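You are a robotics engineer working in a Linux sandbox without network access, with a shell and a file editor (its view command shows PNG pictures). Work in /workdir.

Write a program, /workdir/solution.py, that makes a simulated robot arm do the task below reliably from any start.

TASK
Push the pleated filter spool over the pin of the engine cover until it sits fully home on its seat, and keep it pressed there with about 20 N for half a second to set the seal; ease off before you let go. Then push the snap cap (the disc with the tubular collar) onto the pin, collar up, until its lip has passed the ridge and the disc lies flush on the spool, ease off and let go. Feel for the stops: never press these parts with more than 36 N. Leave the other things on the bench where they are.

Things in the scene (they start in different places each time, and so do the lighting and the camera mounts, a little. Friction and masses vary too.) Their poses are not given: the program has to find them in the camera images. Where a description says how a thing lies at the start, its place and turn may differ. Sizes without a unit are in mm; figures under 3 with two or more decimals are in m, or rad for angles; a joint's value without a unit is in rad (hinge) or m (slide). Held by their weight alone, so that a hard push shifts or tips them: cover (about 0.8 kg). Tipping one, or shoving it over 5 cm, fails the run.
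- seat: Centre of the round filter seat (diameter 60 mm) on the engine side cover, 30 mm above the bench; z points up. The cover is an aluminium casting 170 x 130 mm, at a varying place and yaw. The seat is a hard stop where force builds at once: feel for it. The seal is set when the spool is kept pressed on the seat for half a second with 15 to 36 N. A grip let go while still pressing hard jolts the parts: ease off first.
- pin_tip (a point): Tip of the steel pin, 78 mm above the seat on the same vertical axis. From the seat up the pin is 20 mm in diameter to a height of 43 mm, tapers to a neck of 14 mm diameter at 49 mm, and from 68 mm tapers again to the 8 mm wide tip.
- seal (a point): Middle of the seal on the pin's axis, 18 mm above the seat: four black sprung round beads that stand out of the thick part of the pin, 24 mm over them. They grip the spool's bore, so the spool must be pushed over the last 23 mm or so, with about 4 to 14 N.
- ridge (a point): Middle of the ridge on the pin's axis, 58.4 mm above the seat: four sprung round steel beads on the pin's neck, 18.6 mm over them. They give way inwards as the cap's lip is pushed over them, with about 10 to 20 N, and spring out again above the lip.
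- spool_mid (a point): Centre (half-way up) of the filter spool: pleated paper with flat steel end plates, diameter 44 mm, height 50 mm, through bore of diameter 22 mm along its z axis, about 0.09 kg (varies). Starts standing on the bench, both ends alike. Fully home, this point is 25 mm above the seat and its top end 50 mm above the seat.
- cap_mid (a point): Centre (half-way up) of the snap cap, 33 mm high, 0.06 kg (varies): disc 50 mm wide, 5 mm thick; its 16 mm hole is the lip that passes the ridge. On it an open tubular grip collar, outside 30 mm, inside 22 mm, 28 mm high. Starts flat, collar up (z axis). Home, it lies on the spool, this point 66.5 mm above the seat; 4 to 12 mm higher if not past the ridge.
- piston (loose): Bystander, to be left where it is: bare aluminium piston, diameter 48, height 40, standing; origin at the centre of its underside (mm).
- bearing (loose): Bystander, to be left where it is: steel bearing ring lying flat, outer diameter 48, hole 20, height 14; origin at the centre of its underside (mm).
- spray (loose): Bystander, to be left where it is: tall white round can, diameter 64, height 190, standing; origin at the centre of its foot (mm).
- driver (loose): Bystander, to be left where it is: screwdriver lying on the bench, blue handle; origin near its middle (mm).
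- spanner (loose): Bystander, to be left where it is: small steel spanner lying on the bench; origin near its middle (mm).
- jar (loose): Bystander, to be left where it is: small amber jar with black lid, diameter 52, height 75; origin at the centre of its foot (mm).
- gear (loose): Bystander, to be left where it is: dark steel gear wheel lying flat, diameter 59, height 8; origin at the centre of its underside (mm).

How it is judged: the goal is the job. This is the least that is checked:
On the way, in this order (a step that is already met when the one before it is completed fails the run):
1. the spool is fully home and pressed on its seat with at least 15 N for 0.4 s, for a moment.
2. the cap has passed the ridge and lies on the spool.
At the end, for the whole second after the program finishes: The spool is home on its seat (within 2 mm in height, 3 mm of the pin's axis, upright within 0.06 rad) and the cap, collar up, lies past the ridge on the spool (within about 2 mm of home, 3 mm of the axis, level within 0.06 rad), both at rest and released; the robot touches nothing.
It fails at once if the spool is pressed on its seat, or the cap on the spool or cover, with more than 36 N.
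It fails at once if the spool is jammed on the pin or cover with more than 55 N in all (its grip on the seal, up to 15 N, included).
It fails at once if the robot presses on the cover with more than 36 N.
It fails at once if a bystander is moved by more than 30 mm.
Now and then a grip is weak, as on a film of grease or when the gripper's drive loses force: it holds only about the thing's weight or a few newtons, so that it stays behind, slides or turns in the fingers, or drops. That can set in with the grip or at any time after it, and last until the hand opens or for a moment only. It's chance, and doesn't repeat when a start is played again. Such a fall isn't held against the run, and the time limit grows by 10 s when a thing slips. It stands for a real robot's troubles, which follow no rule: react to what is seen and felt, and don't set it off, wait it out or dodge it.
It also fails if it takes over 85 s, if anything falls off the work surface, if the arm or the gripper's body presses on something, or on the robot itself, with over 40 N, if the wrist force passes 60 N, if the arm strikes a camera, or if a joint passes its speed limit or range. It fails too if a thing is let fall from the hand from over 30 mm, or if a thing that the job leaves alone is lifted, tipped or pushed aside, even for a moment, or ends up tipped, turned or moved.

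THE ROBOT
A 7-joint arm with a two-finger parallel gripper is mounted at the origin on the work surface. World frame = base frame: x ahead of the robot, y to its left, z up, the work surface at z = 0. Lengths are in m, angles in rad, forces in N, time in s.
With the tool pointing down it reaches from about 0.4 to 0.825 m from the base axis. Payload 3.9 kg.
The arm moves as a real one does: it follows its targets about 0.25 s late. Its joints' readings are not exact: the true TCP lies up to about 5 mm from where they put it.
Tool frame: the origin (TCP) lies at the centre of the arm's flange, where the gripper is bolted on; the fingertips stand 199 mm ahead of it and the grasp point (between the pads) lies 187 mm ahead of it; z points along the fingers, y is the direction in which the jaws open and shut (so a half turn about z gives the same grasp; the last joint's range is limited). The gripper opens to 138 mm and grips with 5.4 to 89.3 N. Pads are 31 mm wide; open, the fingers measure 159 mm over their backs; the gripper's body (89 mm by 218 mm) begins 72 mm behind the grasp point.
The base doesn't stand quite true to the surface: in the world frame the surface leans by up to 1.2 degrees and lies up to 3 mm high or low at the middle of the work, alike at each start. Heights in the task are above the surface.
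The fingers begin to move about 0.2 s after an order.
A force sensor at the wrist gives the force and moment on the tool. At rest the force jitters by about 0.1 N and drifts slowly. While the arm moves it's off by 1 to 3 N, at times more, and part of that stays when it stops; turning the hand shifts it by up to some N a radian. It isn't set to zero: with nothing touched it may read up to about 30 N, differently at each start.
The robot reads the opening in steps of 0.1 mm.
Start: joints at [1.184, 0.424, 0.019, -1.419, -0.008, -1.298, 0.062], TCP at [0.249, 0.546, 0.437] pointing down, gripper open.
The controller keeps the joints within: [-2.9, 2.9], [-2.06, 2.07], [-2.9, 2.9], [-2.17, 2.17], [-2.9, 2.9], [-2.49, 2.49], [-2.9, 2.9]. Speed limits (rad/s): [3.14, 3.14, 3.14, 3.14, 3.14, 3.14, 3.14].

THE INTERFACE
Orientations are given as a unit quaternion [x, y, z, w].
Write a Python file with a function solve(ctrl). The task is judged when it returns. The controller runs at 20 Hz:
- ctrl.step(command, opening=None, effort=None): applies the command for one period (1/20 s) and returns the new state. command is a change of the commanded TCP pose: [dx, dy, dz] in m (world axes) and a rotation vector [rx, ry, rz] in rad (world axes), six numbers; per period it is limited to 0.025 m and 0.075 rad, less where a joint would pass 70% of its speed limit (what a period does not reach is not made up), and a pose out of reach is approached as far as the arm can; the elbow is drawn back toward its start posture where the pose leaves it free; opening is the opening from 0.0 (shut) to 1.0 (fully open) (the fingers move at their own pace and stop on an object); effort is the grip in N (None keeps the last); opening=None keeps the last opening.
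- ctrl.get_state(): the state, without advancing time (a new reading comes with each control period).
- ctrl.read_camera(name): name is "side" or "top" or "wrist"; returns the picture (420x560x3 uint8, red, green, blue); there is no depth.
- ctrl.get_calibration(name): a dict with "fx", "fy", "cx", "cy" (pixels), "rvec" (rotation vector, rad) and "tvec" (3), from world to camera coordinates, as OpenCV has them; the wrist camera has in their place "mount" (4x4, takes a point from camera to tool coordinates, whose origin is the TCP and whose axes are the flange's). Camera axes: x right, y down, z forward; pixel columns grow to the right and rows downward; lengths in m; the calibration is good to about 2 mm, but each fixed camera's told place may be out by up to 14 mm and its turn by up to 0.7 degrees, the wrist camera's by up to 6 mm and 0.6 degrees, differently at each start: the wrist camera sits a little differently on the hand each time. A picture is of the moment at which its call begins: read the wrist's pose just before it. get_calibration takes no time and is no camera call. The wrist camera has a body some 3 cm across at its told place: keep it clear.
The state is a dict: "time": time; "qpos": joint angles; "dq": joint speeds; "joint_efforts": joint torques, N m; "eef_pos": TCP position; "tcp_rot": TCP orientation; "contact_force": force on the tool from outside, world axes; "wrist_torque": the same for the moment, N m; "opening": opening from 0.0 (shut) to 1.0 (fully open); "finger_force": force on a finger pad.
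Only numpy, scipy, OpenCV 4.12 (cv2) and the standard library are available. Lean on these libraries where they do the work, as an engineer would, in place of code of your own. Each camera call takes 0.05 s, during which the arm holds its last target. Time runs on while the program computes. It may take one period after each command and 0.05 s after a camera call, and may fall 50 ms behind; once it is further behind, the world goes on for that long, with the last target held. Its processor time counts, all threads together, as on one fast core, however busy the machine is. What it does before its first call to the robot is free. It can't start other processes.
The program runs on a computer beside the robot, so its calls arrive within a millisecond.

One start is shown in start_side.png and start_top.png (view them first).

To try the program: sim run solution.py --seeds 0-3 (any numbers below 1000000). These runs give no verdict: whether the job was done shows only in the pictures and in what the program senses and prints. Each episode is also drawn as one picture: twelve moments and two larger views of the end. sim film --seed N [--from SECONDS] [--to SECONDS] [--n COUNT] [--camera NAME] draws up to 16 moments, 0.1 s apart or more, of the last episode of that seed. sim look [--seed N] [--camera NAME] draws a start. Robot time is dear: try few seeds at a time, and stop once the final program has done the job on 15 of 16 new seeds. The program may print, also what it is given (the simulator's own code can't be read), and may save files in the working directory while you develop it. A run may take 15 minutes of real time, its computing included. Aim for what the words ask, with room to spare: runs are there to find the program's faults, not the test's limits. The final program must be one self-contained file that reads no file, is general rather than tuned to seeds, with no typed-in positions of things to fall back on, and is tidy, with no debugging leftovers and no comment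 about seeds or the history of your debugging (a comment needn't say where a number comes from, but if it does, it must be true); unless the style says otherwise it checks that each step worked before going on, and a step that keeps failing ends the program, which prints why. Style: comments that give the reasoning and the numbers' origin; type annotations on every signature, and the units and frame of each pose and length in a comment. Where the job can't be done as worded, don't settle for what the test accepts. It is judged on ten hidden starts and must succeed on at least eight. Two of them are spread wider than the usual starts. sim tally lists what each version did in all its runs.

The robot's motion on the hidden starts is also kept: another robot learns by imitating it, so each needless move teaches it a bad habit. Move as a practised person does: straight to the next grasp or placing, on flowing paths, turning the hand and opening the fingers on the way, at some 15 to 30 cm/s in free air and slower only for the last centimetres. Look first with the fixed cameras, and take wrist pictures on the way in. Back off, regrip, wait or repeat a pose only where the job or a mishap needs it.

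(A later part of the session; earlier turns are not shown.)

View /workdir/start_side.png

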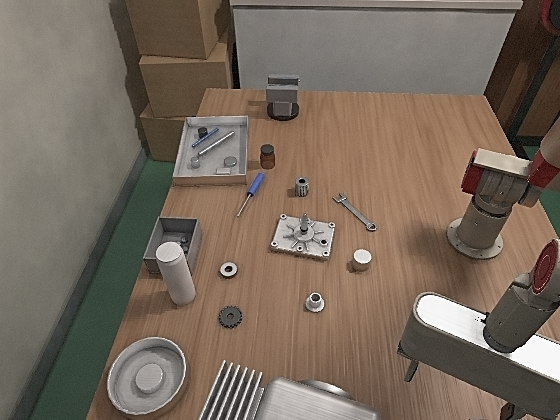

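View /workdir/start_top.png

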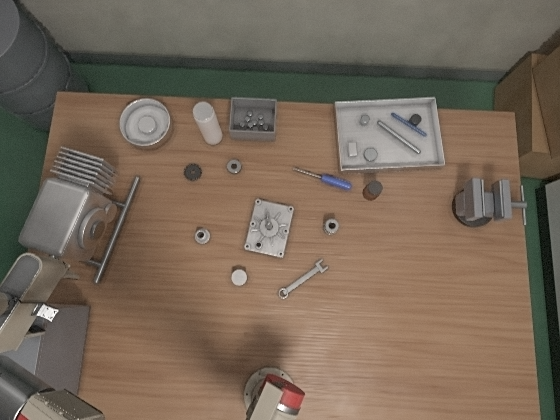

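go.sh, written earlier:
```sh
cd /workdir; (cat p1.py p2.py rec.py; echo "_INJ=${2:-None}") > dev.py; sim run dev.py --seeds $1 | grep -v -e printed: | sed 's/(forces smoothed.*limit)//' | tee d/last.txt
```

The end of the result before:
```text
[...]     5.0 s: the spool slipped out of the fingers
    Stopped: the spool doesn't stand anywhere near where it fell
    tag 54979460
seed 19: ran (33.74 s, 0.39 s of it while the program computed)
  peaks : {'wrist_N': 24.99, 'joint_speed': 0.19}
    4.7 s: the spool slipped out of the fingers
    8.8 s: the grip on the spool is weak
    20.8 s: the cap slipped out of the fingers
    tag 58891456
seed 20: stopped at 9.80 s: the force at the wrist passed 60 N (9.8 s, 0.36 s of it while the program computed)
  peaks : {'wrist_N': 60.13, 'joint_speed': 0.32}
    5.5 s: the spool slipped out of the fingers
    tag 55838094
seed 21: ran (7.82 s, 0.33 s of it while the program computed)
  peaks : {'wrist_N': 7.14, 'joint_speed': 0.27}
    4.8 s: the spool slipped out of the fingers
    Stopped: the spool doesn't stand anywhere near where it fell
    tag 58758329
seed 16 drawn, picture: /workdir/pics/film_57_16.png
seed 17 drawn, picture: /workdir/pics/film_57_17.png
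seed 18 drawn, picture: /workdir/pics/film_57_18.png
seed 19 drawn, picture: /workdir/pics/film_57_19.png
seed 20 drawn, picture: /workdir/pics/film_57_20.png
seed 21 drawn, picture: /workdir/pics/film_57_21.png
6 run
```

```bash
cd /workdir; cat p1.py
```

```bash
cd /workdir; cat p2.py
```

```bash
cd /workdir; cat rec.py go.sh summ.py show.py; cat d/last.txt | tail -60; sim tally | tail -30
```

```text
"""Fit the filter spool and its snap cap on the pin of the engine cover.

The fixed cameras find the things to a centimetre or two. Wrist pictures taken on the way in
refine that to about a millimetre, and show how the part sits in the fingers. The stops are
found by feel.

Units are m, rad, N and s. "World" is the robot's base frame, "tool" the flange frame, and a
"pose" is a 4x4 matrix that takes points from a thing's own frame to the named one. The "hand"
is the grasp point between the pads. Pixels are (column, row).
"""
from __future__ import annotations

from collections import deque
from collections.abc import Callable, Iterator
from dataclasses import dataclass
from functools import cached_property
from typing import Any

import cv2
import numpy as np
from scipy.ndimage import map_coordinates
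from scipy.optimize import least_squares, linear_sum_assignment
from scipy.spatial.transform import Rotation

Array = np.ndarray

PERIOD = 0.05  # s, of the controller
UP = np.array([0.0, 0.0, 1.0])
FLIP = Rotation.from_euler("x", np.pi)  # turns an upright frame into a tool pointing down

# The gripper, from its description. Lengths in m, tool frame.
GRASP_POINT = np.array([0.0, 0.0, 0.187])
FINGERTIPS = 0.199
FULL_OPENING = 0.138
FINGER_THICKNESS = 0.011
PAD_HALF_WIDTH = 0.0155
BODY_HALF_SIZE = (0.0445, 0.109)

# The cover, in m, in its own frame: origin at the seat's centre, z up the pin, x along its length.
COVER_SIZE = (0.170, 0.130)
SEAT_HEIGHT = 0.030  # above the bench
PIN_TIP = 0.078
# The six dark bolt holes round the seat, measured by triangulating wrist pictures.
BOLT_HOLES = np.array([[x, y, -0.004] for x in (-0.074, 0.0, 0.074) for y in (-0.054, 0.054)])
BOLT_HOLE_RADIUS, BOSS_RADIUS = 0.0043, 0.009


@dataclass(frozen=True)
class Shape:
    """A round thing standing on its foot, as a stack of cylinders. Lengths in m."""

    name: str
    tiers: tuple[tuple[float, float, float], ...]  # radius, bottom and top above the foot
    bore: float  # radius of the hole in its top
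    bevel: float = 0.0  # how far inside the outer rims their edges show, measured in wrist pictures

    @property
    def height(self) -> float:
        return self.tiers[-1][2]

    @property
    def grip_width(self) -> float:
        return 2 * self.tiers[-1][0]


SPOOL = Shape("spool", ((0.022, 0.0, 0.050),), 0.011, 0.00045)
CAP = Shape("cap", ((0.025, 0.0, 0.005), (0.015, 0.005, 0.033)), 0.011, 0.0007)
LOOKALIKES = (
    Shape("piston", ((0.024, 0.0, 0.040),), 0.0),
    Shape("bearing", ((0.024, 0.0, 0.014),), 0.010),
    Shape("gear", ((0.028, 0.0, 0.008),), 0.007),
    Shape("jar", ((0.026, 0.0, 0.060), (0.022, 0.060, 0.075)), 0.0),
)


class Failure(Exception):
    """The job cannot go on; the message says why."""


class Mishap(Exception):
    """A step went wrong in a way that a fresh grip may mend."""


# ---------------------------------------------------------------- geometry


def make_pose(rotation: Rotation, position: Array) -> Array:
    """The pose with this rotation and position (m)."""
    pose = np.eye(4)
    pose[:3, :3], pose[:3, 3] = rotation.as_matrix(), position
    return pose


def apply(pose: Array, points: Array) -> Array:
    """Points (..., 3; m) taken through a pose."""
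    return points @ pose[:3, :3].T + pose[:3, 3]


def raised(pose: Array, height: float) -> Array:
    """The pose moved by a height (m) along its own z axis."""
    return pose @ make_pose(Rotation.identity(), UP * height)


def blend(first: Rotation, second: Rotation, share: float) -> Rotation:
    """The rotation this share of the way from the first to the second."""
    return Rotation.from_rotvec(share * (second * first.inv()).as_rotvec()) * first


def limit(vector: Array, length: float) -> Array:
    """The vector, shortened to this length if it is longer."""
    return vector * min(1.0, length / max(float(np.linalg.norm(vector)), 1e-12))


def circle(radius: float, z: float, count: int = 24) -> Array:
    """Points (m) on a circle about the z axis."""
    angle = np.linspace(0.0, 2 * np.pi, count, endpoint=False)
    return np.stack([radius * np.cos(angle), radius * np.sin(angle), np.full(count, z)], axis=1)


def box(xs: tuple[float, ...], ys: tuple[float, ...], zs: tuple[float, ...]) -> Array:
    """All the points (m) with these coordinates."""
    return np.array([[x, y, z] for x in xs for y in ys for z in zs])


@dataclass
class View:
    """A picture with the camera that took it."""

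    image: Array
    matrix: Array  # 3x3 intrinsics, pixels
    pose: Array  # camera to world, m

    @cached_property
    def gradient(self) -> Array:
        """Slopes of brightness and of red minus blue along the columns, then along the rows."""
        smooth = cv2.GaussianBlur(self.image, (0, 0), 0.7).astype(np.float32)
        planes = cv2.transform(smooth, np.float32([[1 / 3, 1 / 3, 1 / 3], [1, 0, -1]]))
        return np.dstack([cv2.Sobel(planes, cv2.CV_32F, *order, scale=1 / 8) for order in ((1, 0), (0, 1))])

    def project(self, points: Array) -> Array:
        """Pixels of world points (..., 3; m)."""
        rays = (points - self.pose[:3, 3]) @ (self.pose[:3, :3] @ self.matrix.T)
        return rays[..., :2] / rays[..., 2:]

    def at_height(self, pixels: Array, z: float) -> Array:
        """World points (m) at height z that show at these pixels."""
        rays = np.insert(pixels.astype(float), 2, 1.0, axis=-1) @ (self.pose[:3, :3] @ np.linalg.inv(self.matrix)).T
        return self.pose[:3, 3] + rays * (z - self.pose[2, 3]) / rays[..., 2:]

    def scale(self, point: Array) -> float:
        """Pixels per m at a world point."""
        return float(self.matrix[0, 0] / ((point - self.pose[:3, 3]) @ self.pose[:3, 2]))


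def intrinsics(calibration: dict[str, Any]) -> Array:
    """The 3x3 camera matrix (pixels) of a calibration."""
    c = calibration
    return np.array([[c["fx"], 0.0, c["cx"]], [0.0, c["fy"], c["cy"]], [0.0, 0.0, 1.0]])


def inside(outline: Array, pixels: Array, margin: float) -> Array:
    """Which pixels lie in the convex hull of the outline's pixels, or within margin of it."""
    hull = cv2.convexHull(outline.astype(np.float32))
    return np.array([cv2.pointPolygonTest(hull, (float(u), float(v)), True) > -margin for u, v in pixels], bool)


def peaks(score: Array, floor: float, spacing: int) -> Array:
    """Pixels at which a score map has a local maximum above the floor."""
    top = cv2.dilate(score, np.ones((spacing, spacing), np.uint8))
    return np.argwhere((score >= top) & (score > floor))[:, ::-1]


# ---------------------------------------------------------------- the fixed cameras

# A plan of the bench round the arm's reach: world x by row, world y by column, in m.
CELL = 0.004
PLAN_CORNER = np.array([0.10, -0.70])
PLAN = np.stack(np.meshgrid(np.arange(230), np.arange(350), indexing="ij"), axis=-1) * CELL + PLAN_CORNER
# The arm's reach of 0.4 to 0.825 m, widened for the fixed cameras' error and the tilt it allows.
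REACHABLE = (np.linalg.norm(PLAN, axis=-1) > 0.30) & (np.linalg.norm(PLAN, axis=-1) < 0.85)


def greyness(image: Array) -> Array:
    """0 on the bench and 1 on colourless things: wood stays orange in light and in shadow."""
    rgb = cv2.GaussianBlur(image.astype(np.float32), (0, 0), 0.7)
    red, green, blue = cv2.split(rgb)
    warmth = np.clip(200 * (red - blue) / ((red + green + blue) / 3 + 5), 0, 255)
    # Glare pales the wood, so compare with the wood nearby; the floor keeps big grey things grey.
    coarse = warmth[::4, ::4].astype(np.uint8)
    wood = np.maximum(cv2.medianBlur(coarse, 17), 0.75 * np.median(coarse[35:75, 45:95])).astype(np.float32)
    return np.clip(1 - warmth / cv2.resize(wood, warmth.shape[::-1]), 0, 1)


class Survey:
    """What the two fixed cameras show. Positions are in the world, in m, as the top one has it."""

    def __init__(self, top: View, side: View) -> None:
        self.views = (top, side)
        self.grey = tuple(greyness(view.image) for view in self.views)

    def plan(self, camera: int, z: float) -> Array:
        """A camera's greyness on the plan's cells at height z (m); unseen cells count as grey."""
        pixels = self.views[camera].project(np.insert(PLAN, 2, z, axis=-1)).astype(np.float32)
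        return cv2.remap(self.grey[camera], pixels, None, cv2.INTER_LINEAR, borderValue=1.0)

    def match_cover(self, camera: int, allowed: Array, yaws: Array) -> tuple[float, Array, float]:
        """Score (0 to 1), centre (x, y) and yaw of the best grey cover-sized rectangle with wood round it."""
        plan = self.plan(camera, 0.02)  # the height of the casting's outline
        x, y = np.mgrid[-30:31, -30:31] * CELL
        best = (-1.0, np.zeros(2), 0.0)
        for yaw in yaws:
            outside = np.maximum(np.abs(x * np.cos(yaw) + y * np.sin(yaw)) - COVER_SIZE[0] / 2,
                                 np.abs(y * np.cos(yaw) - x * np.sin(yaw)) - COVER_SIZE[1] / 2)
            within = np.clip(0.5 - outside / CELL, 0, 1)
            around = np.clip(0.5 - (outside - 0.012) / CELL, 0, 1) - within
            score = cv2.filter2D(plan, -1, (within / within.sum() - around / around.sum()).astype(np.float32))
            _, top, _, (column, row) = cv2.minMaxLoc(score, allowed.astype(np.uint8))
            if top > best[0]:
                best = (top, PLAN[row, column], float(yaw))
        return best

    def find_cover(self) -> Array:
        """The cover's pose. Also shifts the side camera so that both cameras agree on it."""
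        _, centre, yaw = self.match_cover(0, REACHABLE, np.radians(np.arange(-90, 90, 15)))
        near = np.linalg.norm(PLAN - centre, axis=-1) < 0.06
        score, centre, yaw = self.match_cover(0, near, yaw + np.radians(np.arange(-7.5, 8, 2.5)))
        if score < 0.4:
            raise Failure("the top camera shows no cover")
        self.views[1].pose[:2, 3] += centre - self.match_cover(1, near, np.array([yaw]))[1]
        return make_pose(Rotation.from_euler("z", yaw), np.r_[centre, SEAT_HEIGHT])

    def match_shape(self, camera: int, shape: Shape, foot: Array) -> tuple[float, Array]:
        """The share of a patch's variance that the shape explains near this foot, and its best foot.

        The shape is drawn as wall, top faces and bore. Their shades are left free, as polished
        metal takes any shade under a changing light.
        """
        view, fine = self.views[camera], 4
        half, slack = int(0.047 * view.scale(foot)), int(0.018 * view.scale(foot)) + 1
        size = 2 * half + 1
        centre = np.round(view.project(foot + UP * shape.height / 2))
        faces = []
        for radius, bottom, top in shape.tiers:
            faces += [(1, np.vstack([circle(radius, bottom), circle(radius, top)])), (2, circle(radius, top))]
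        if shape.bore:
            faces.append((3, circle(shape.bore, shape.height)))
        drawing = np.zeros((size * fine, size * fine), np.uint8)
        for label, points in faces:
            pixels = (view.project(foot + points) - centre + half + 0.5) * fine
            cv2.fillConvexPoly(drawing, cv2.convexHull(pixels.astype(np.int32)), label)
        masks = [cv2.resize(np.float32(drawing == label), (size, size), interpolation=cv2.INTER_AREA)
                 for label in range(1, drawing.max() + 1)]
        columns = np.stack([cv2.GaussianBlur(mask, (0, 0), 0.6).ravel() for mask in masks], axis=1)
        basis = np.ascontiguousarray(np.linalg.qr(columns - columns.mean(axis=0))[0].T).reshape(-1, size, size)

        window = (size + 2 * slack,) * 2
        light = cv2.getRectSubPix(view.image, window, tuple(centre)).mean(axis=2, dtype=np.float32)
        planes = (light / max(np.median(light), 1), cv2.getRectSubPix(self.grey[camera], window, tuple(centre)))
        explained = sum(cv2.matchTemplate(plane, b, cv2.TM_CCORR) ** 2 for plane in planes for b in basis)
        _, best, _, (u, v) = cv2.minMaxLoc(explained)
        total = sum(plane[v:v + size, u:u + size].var() for plane in planes) * size**2
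        return best / max(total, 1e-6), view.at_height(view.project(foot) + (u - slack, v - slack), foot[2])

    def round_things(self) -> Array:
        """Rough feet of the grey spots some 50 mm across that have wood round them."""
        distance = np.hypot(*np.mgrid[-10:11, -10:11]) * CELL
        within, around = (distance < 0.022) & (distance > 0.009), (distance > 0.030) & (distance < 0.040)
        plan = self.plan(0, 0.02)
        filled, crowded = (cv2.filter2D(plan, -1, np.float32(ring / ring.sum())) for ring in (within, around))
        column, row = peaks((filled - 2 * crowded) * REACHABLE, 0.33, 9).T
        return np.insert(PLAN[row, column], 2, 0.0, axis=1)

    def find_parts(self, wanted: tuple[Shape, ...]) -> dict[Shape, Array]:
        """The feet of those wanted parts that stand upright on the bench."""
        shapes, spots = wanted + LOOKALIKES, self.round_things()
        scores, feet = np.zeros((len(shapes), len(spots))), {}
        for i, shape in enumerate(shapes):
            for j, spot in enumerate(spots):
                from_top, feet[i, j] = self.match_shape(0, shape, spot)
                scores[i, j] = (from_top + self.match_shape(1, shape, feet[i, j])[0]) / 2
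        # A thing that shows clearly suits any shape fairly well, so rate it against its own best.
        rating = scores - 0.8 * scores.max(axis=0)
        pairs = zip(*linear_sum_assignment(np.maximum(rating, 0), maximize=True))
        return {shapes[i]: feet[i, j] for i, j in pairs if i < len(wanted) and scores[i, j] > 0.45}

    def clearances(self) -> tuple[Array, Array]:
        """Plans of the distance (m) to the nearest thing on the bench, and to the nearest tall one."""
        low = self.plan(0, 0.02) > 0.35
        # Something tall is grey along an upright line in both cameras.
        tall = np.min([self.plan(camera, z) for camera in (0, 1) for z in (0.17, 0.19)], axis=0) > 0.25
        tall = cv2.morphologyEx(np.uint8(tall), cv2.MORPH_OPEN, cv2.getStructuringElement(cv2.MORPH_ELLIPSE, (9, 9))) > 0
        return tuple(CELL * cv2.distanceTransform(np.uint8(~taken), cv2.DIST_L2, 5) for taken in (low, tall))


# ---------------------------------------------------------------- the wrist camera


def contrast(gradient: Array, nu: Array | float, nv: Array | float) -> Array:
    """The change in colour (grey levels a pixel) along the direction (nu, nv) in the picture."""
    return np.hypot(gradient[..., 0] * nu + gradient[..., 2] * nv, gradient[..., 1] * nu + gradient[..., 3] * nv)


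@dataclass
class Edges:
    """Points on the edges of a rigid thing, with the edges' directions. In m, in its own frame."""

    points: Array
    tangents: Array

    def only(self, keep: Array) -> Edges:
        return Edges(self.points[keep], self.tangents[keep])

    def outline(self, view: View, pose: Array) -> tuple[Array, Array]:
        """Their pixels and normals in the picture, for the thing at this world pose (m)."""
        pixels = view.project(apply(pose, self.points))
        along = view.project(apply(pose, self.points + 1e-4 * self.tangents)) - pixels
        return pixels, along[:, ::-1] * (1, -1) / np.linalg.norm(along, axis=1, keepdims=True)


def find_crests(view: View, pixels: Array, normals: Array, width: float) -> tuple[Array, Array]:
    """How far along each normal, within width pixels, an edge lies, and its contrast (0 for none)."""
    offsets = np.linspace(-width, width, 17)
    samples = np.float32(pixels[:, None] + normals[:, None] * offsets[:, None])
    profile = contrast(cv2.remap(view.gradient, samples, None, cv2.INTER_CUBIC), normals[:, :1], normals[:, 1:])
    top = profile.max(axis=1)
    crest = np.maximum(profile - 0.8 * top[:, None], 1e-9)
    return crest @ offsets / crest.sum(axis=1), top * (top > np.maximum(3.0, profile[:, [0, -1]].max(axis=1)))


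def fit_edges(view: View, edges: Edges, guesses: list[Array], reach: int, sigma: Array,
              tolerance: float = 0.8) -> tuple[Array, float]:
    """The world pose (m) that lays the edges on the picture, and the share that then has support.

    Each guessed pose is tried within reach pixels, and the best one is refined. sigma is how far
    the position (m) and the rotation vector (rad) may be expected to move, along world axes.
    tolerance is how far (pixels) the picture's edges may stray from the modelled ones.
    """
    # Search: each point votes where an edge runs its way. Votes level off from a contrast of
    # 10 grey levels a pixel, so that a few bright edges don't outvote a whole faint outline.
    outlines = [edges.outline(view, guess) for guess in guesses]
    corners = np.round([pixels for pixels, _ in outlines]).astype(int) - reach
    first, span = corners.min(axis=(0, 1)), 2 * reach + 1
    size = tuple(corners.max(axis=(0, 1)) - first + span)
    patch = cv2.warpAffine(view.gradient, np.c_[np.eye(2), -first], size, flags=cv2.INTER_NEAREST)
    across = [contrast(patch, float(np.cos(a)), float(np.sin(a))) for a in np.arange(8) * np.pi / 8]
    maps = [np.maximum(across[i] - across[i - 4], 0) / (across[i] + 10) for i in range(8)]
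    results = []
    for (_, normals), corner in zip(outlines, corners - first):
        bins = np.round(np.arctan2(normals[:, 1], normals[:, 0]) * 8 / np.pi).astype(int) % 8
        results.append(cv2.minMaxLoc(sum(maps[b][v:v + span, u:u + span] for b, (u, v) in zip(bins, corner))))
    best = int(np.argmax([result[1] for result in results]))
    start = guesses[best]
    shift = view.pose[:3, :2] @ (np.array(results[best][3]) - reach) / view.scale(start[:3, 3])

    def moved(x: Array) -> Array:
        return make_pose(Rotation.from_rotvec(x[3:]) * Rotation.from_matrix(start[:3, :3]), start[:3, 3] + x[:3])

    # Refine: reweighted Gauss-Newton steps, each point being taken as good to half a pixel.
    x = np.r_[shift, 0.0, 0.0, 0.0]
    for width in tolerance * np.array([3.0, 2.5, 2.0, 2.0]):
        pose = moved(x)
        pixels, normals = edges.outline(view, pose)
        error, strength = find_crests(view, pixels, normals, width)
        weight = strength / (strength + 8) / (1 + (error / (0.4 * width)) ** 2) / 0.5**2
        world = apply(pose, edges.points)
        slope = np.stack([np.sum((view.project(world + 1e-5 * axis) - pixels) * normals, axis=1) / 1e-5
                          for axis in np.eye(3)], axis=1)
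        slope = np.hstack([slope, np.cross(world - pose[:3, 3], slope)])
        x += np.linalg.solve(slope.T * weight @ slope + np.diag(sigma**-2), slope.T @ (weight * error) - x / sigma**2)
    return moved(x), float(np.mean((strength > 0) & (np.abs(error) < tolerance)))


@dataclass
class WristView(View):
    """A wrist picture with the state of the hand when it was taken."""

    tool: Array  # tool to world, m
    gap: float  # between the pads, m

    def unhidden(self, points: Array) -> Array:
        """Which world points (m) are in the picture and clear of the gripper."""
        pixels = self.project(points)
        seen = np.all((pixels > 4) & (pixels < np.array(self.image.shape[1::-1]) - 4), axis=1)
        to_tool = np.linalg.inv(self.tool)
        eye = apply(to_tool, self.pose[:3, 3])
        rays = apply(to_tool, points) - eye
        inner, outer = self.gap / 2 + 0.001, self.gap / 2 + FINGER_THICKNESS
        blocks = [((-PAD_HALF_WIDTH, side * inner, 0.0), (PAD_HALF_WIDTH, side * outer, FINGERTIPS)) for side in (-1, 1)]
        # The edge of the palm that the camera looks past, measured in its pictures, plus 2 mm.
        blocks.append(((-0.1, -0.2, 0.0), (0.024, 0.2, 0.101)))
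        for corners in blocks:
            crossings = (np.array(corners)[:, None] - eye) / rays
            enters, leaves = crossings.min(axis=0).max(axis=1), crossings.max(axis=0).min(axis=1)
            seen &= enters > np.minimum(leaves, 1.0)
        return seen


def calibrate_mount(view: WristView, mount: Array) -> Array | None:
    """The camera-to-tool pose (m) that puts the fingers where they show; None if they don't."""
    # The fingers' outline as measured in wrist pictures, in m. It ends 3 mm short of the fingertips,
    # and each side has the pad's end, the pad's far edge and the finger's end.
    end = UP * (FINGERTIPS - 0.003)
    lines = []
    for side in (-1, 1):
        y = side * (view.gap / 2 + 0.0002) + 0.0004
        lines += [((0.0135, y, 0), (-0.0135, y, 0), 20), ((-0.0145, y, -0.001), (-0.0145, y, -0.016), 16),
                  ((0.015, y + side * 0.004, 0), (0.015, y + side * 0.009, 0), 8)]
    fingers = Edges(np.vstack([np.linspace(a, b, count) for a, b, count in lines]),
                    np.vstack([np.tile(np.sign(np.subtract(b, a)), (count, 1)) for a, b, count in lines]))
    true = make_pose(Rotation.identity(), end)
    guesses = [raised(true, height) for height in np.arange(-0.008, 0.009, 0.002)]
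    seen, support = fit_edges(View(view.image, view.matrix, mount), fingers, guesses, 20,
                              np.array([0.01, 0.01, 0.01, 1e-4, 1e-4, 0.01]))
    return true @ np.linalg.inv(seen) @ mount if support > 0.6 else None


def rims_of(view: View, shape: Shape, pose: Array) -> Edges:
    """The rims that a part shows the camera, about its foot, when that is at this world pose (m)."""
    rims = [circle(shape.bore, shape.height, 40), circle(shape.grip_width / 2 - shape.bevel, shape.height, 48)]
    radius, top = shape.tiers[0][0] - shape.bevel, shape.tiers[0][2]
    if len(shape.tiers) > 1:  # the cap's disc, where the collar doesn't hide it
        rim = circle(radius, top, 64)
        collar = np.vstack([circle(shape.grip_width / 2, z) for z in shape.tiers[1][1:]])
        rims.append(rim[~inside(view.project(apply(pose, collar)), view.project(apply(pose, rim)), 2.0)])
    else:  # the side of the spool's foot that faces the camera
        rim = circle(radius, 0.0, 48)
        rims.append(rim[rim[:, :2] @ apply(np.linalg.inv(pose), view.pose[:3, 3])[:2] > 1.5 * radius**2])
    points = np.vstack(rims)
    return Edges(points, np.cross(UP, points) / np.linalg.norm(points[:, :2], axis=1, keepdims=True))


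def fit_part(view: WristView, shape: Shape, guess: Array, rise: float, reach: float, tilt: float,
             learnt: Edges | None = None) -> tuple[Array, float]:
    """The world pose of a part's foot (m) from its rims, and the share of them that has support.

    It is sought within rise along the guess's axis and within reach across it (m), and may tilt
    from the guess by about so much (rad). The rims are the drawn ones, unless learnt ones are given.
    """
    rims = learnt or rims_of(view, shape, guess)
    seen = view.unhidden(apply(guess, rims.points))
    if seen.mean() < 0.45:
        return guess, 0.0
    scale = view.scale(apply(guess, UP * shape.height))
    # Heights are tried in steps that change the rims' radius by about a pixel.
    steps = int(np.ceil(rise * scale**2 * 0.025 / view.matrix[0, 0]))
    # The fit is made about the top, whose place the picture gives whatever the tilt.
    guesses = [raised(guess, shape.height + height) for height in np.linspace(-rise, rise, 2 * steps + 1)]
    about_top = Edges(rims.points - UP * shape.height, rims.tangents).only(seen)
    tolerance = 0.8 if learnt else max(0.8, 0.0006 * scale)  # the real rims have facets
    pose, support = fit_edges(view, about_top, guesses, int(reach * scale) + 2,
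                              np.array([0.02, 0.02, 0.01, tilt, tilt, tilt]), tolerance)
    return raised(pose, -shape.height), support


def learn_rims(view: WristView, shape: Shape, pose: Array) -> Edges | None:
    """The rims just as they show on a part known to be at this world pose (m); None if they don't.

    Facets and bevels bias the drawn rims' fit by up to 3 mm in close-up. Learnt ones have no bias.
    """
    fitted, support = fit_part(view, shape, pose, 0.004, 0.003, 0.01)
    if support < 0.45:
        return None
    rims = rims_of(view, shape, fitted)
    world = apply(fitted, rims.points)
    pixels, normals = rims.outline(view, fitted)
    error, strength = find_crests(view, pixels, normals, 2.0)
    world += (normals * error[:, None]) @ view.pose[:3, :2].T / view.scale(world.mean(axis=0))
    # Slide each point along its line of sight to the range at which the known pose has it.
    eye = view.pose[:3, 3]
    ranges = np.linalg.norm(apply(pose, rims.points) - eye, axis=1) / np.linalg.norm(world - eye, axis=1)
    points = apply(np.linalg.inv(pose), eye + (world - eye) * ranges[:, None])
    return Edges(points, rims.tangents).only((strength > 4) & view.unhidden(world))


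def find_bolt_holes(view: WristView, cover: Array, reach: float) -> tuple[Array, Array]:
    """Indices and pixels of the bolt holes that show, given a cover pose good to about reach (m)."""
    nothing = np.zeros(0, int), np.zeros((0, 2))
    holes = apply(cover, BOLT_HOLES)
    indices = np.flatnonzero(view.unhidden(holes))
    if len(indices) < 3:
        return nothing
    expected, scale = view.project(holes[indices]), view.scale(holes[indices].mean(axis=0))
    half = int(0.85 * BOSS_RADIUS * scale)
    distance = np.hypot(*np.mgrid[-half:half + 1, -half:half + 1])
    template = np.float32(np.clip(distance - BOLT_HOLE_RADIUS * scale + 0.5, 0, 1))
    score = cv2.matchTemplate(np.float32(cv2.cvtColor(view.image, cv2.COLOR_RGB2GRAY)), template, cv2.TM_CCOEFF_NORMED)
    u, v = (peaks(score[1:-1, 1:-1], 0.7, 5) + 1).T
    if len(u) < 3:
        return nothing
    vertex = [(before - after) / (2 * np.minimum(before + after - 2 * score[v, u], -1e-6))
              for before, after in ((score[v, u - 1], score[v, u + 1]), (score[v - 1, u], score[v + 1, u]))]
    spots = np.c_[u, v] + np.transpose(vertex) + half

    # Try each shift that lays one hole on one spot, and keep the one that explains the most holes.
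    offsets = spots[None] - expected[:, None]
    shifts = offsets[np.linalg.norm(offsets, axis=2) < reach * scale]
    if not len(shifts):
        return nothing
    misses = np.linalg.norm(offsets[None] - shifts[:, None, None], axis=3) / scale
    tolerance = 0.002 + 0.12 * reach
    best = misses[np.argmin(np.minimum(misses.min(axis=2), tolerance).sum(axis=1))]
    matched = best.min(axis=1) < tolerance
    return (indices[matched], spots[best.argmin(axis=1)[matched]]) if matched.sum() >= 3 else nothing


class Eye:
    """The wrist camera, and the cover's pose as its pictures give it."""

    def __init__(self, calibration: dict[str, Any], cover: Array) -> None:
        self.matrix = intrinsics(calibration)
        self.mount = np.array(calibration["mount"])  # camera to tool, m
        self.calibrated = False
        self.cover = cover  # cover to world, m
        self.cover_error = 0.05  # m, how far the cover may be from there
        self.cover_seen = False  # whether a wrist picture has shown it since it was last pushed
        self.lean = Rotation.identity()  # of the bench and the cover, from level
        self.lean_error = np.radians(1.2)

    def view(self, image: Array, tool: Array, gap: float) -> WristView:
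        """A picture taken at this tool pose (world, m) and gap between the pads (m)."""
        return WristView(image, self.matrix, tool @ self.mount, tool, gap)

    def calibrate(self, view: WristView) -> None:
        """Take out the mount's error of up to 6 mm, from a picture of the empty fingers at rest."""
        mount = calibrate_mount(view, self.mount)
        if mount is not None:
            self.mount, self.calibrated = mount, True

    def doubt_cover(self) -> None:
        """Allow for the cover having shifted under a push."""
        self.cover_error, self.cover_seen = max(self.cover_error, 0.02), False

    def track_cover(self, view: WristView) -> bool:
        """Take the cover's pose from its bolt holes; False if this picture doesn't give it.

        The arm's own error changes by a millimetre or so as it moves, so the place is taken from
        the latest picture alone. Only the lean builds on the earlier ones.
        """
        indices, pixels = find_bolt_holes(view, self.cover, self.cover_error)
        if not len(indices):
            return False
        lean = self.lean.as_rotvec()[:2]

        def pose(x: Array) -> Array:
            return make_pose(Rotation.from_rotvec([*x[4:], 0.0]) * Rotation.from_rotvec(UP * x[3]), x[:3])

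        def residuals(x: Array) -> Array:  # in standard deviations: a hole's centre is good to 0.15 pixels
            misses = view.project(apply(pose(x), BOLT_HOLES[indices])) - pixels
            return np.r_[misses.ravel() / 0.15, (x[4:] - lean) / self.lean_error]

        fit = least_squares(residuals, np.r_[self.cover[:3, 3], np.arctan2(self.cover[1, 0], self.cover[0, 0]), lean],
                            method="lm", ftol=1e-4)
        # A bad fit, or a height that the last one rules out, means a spot was taken for the wrong hole.
        if np.abs(fit.fun).max() > 4.0 or abs(fit.x[2] - self.cover[2, 3]) > 0.4 * self.cover_error:
            return False
        self.cover, self.cover_error, self.cover_seen = pose(fit.x), 0.012, True
        self.lean = Rotation.from_rotvec([*fit.x[4:], 0.0])
        if len(indices) > 3:
            self.lean_error = np.radians(0.25)
        return True
```

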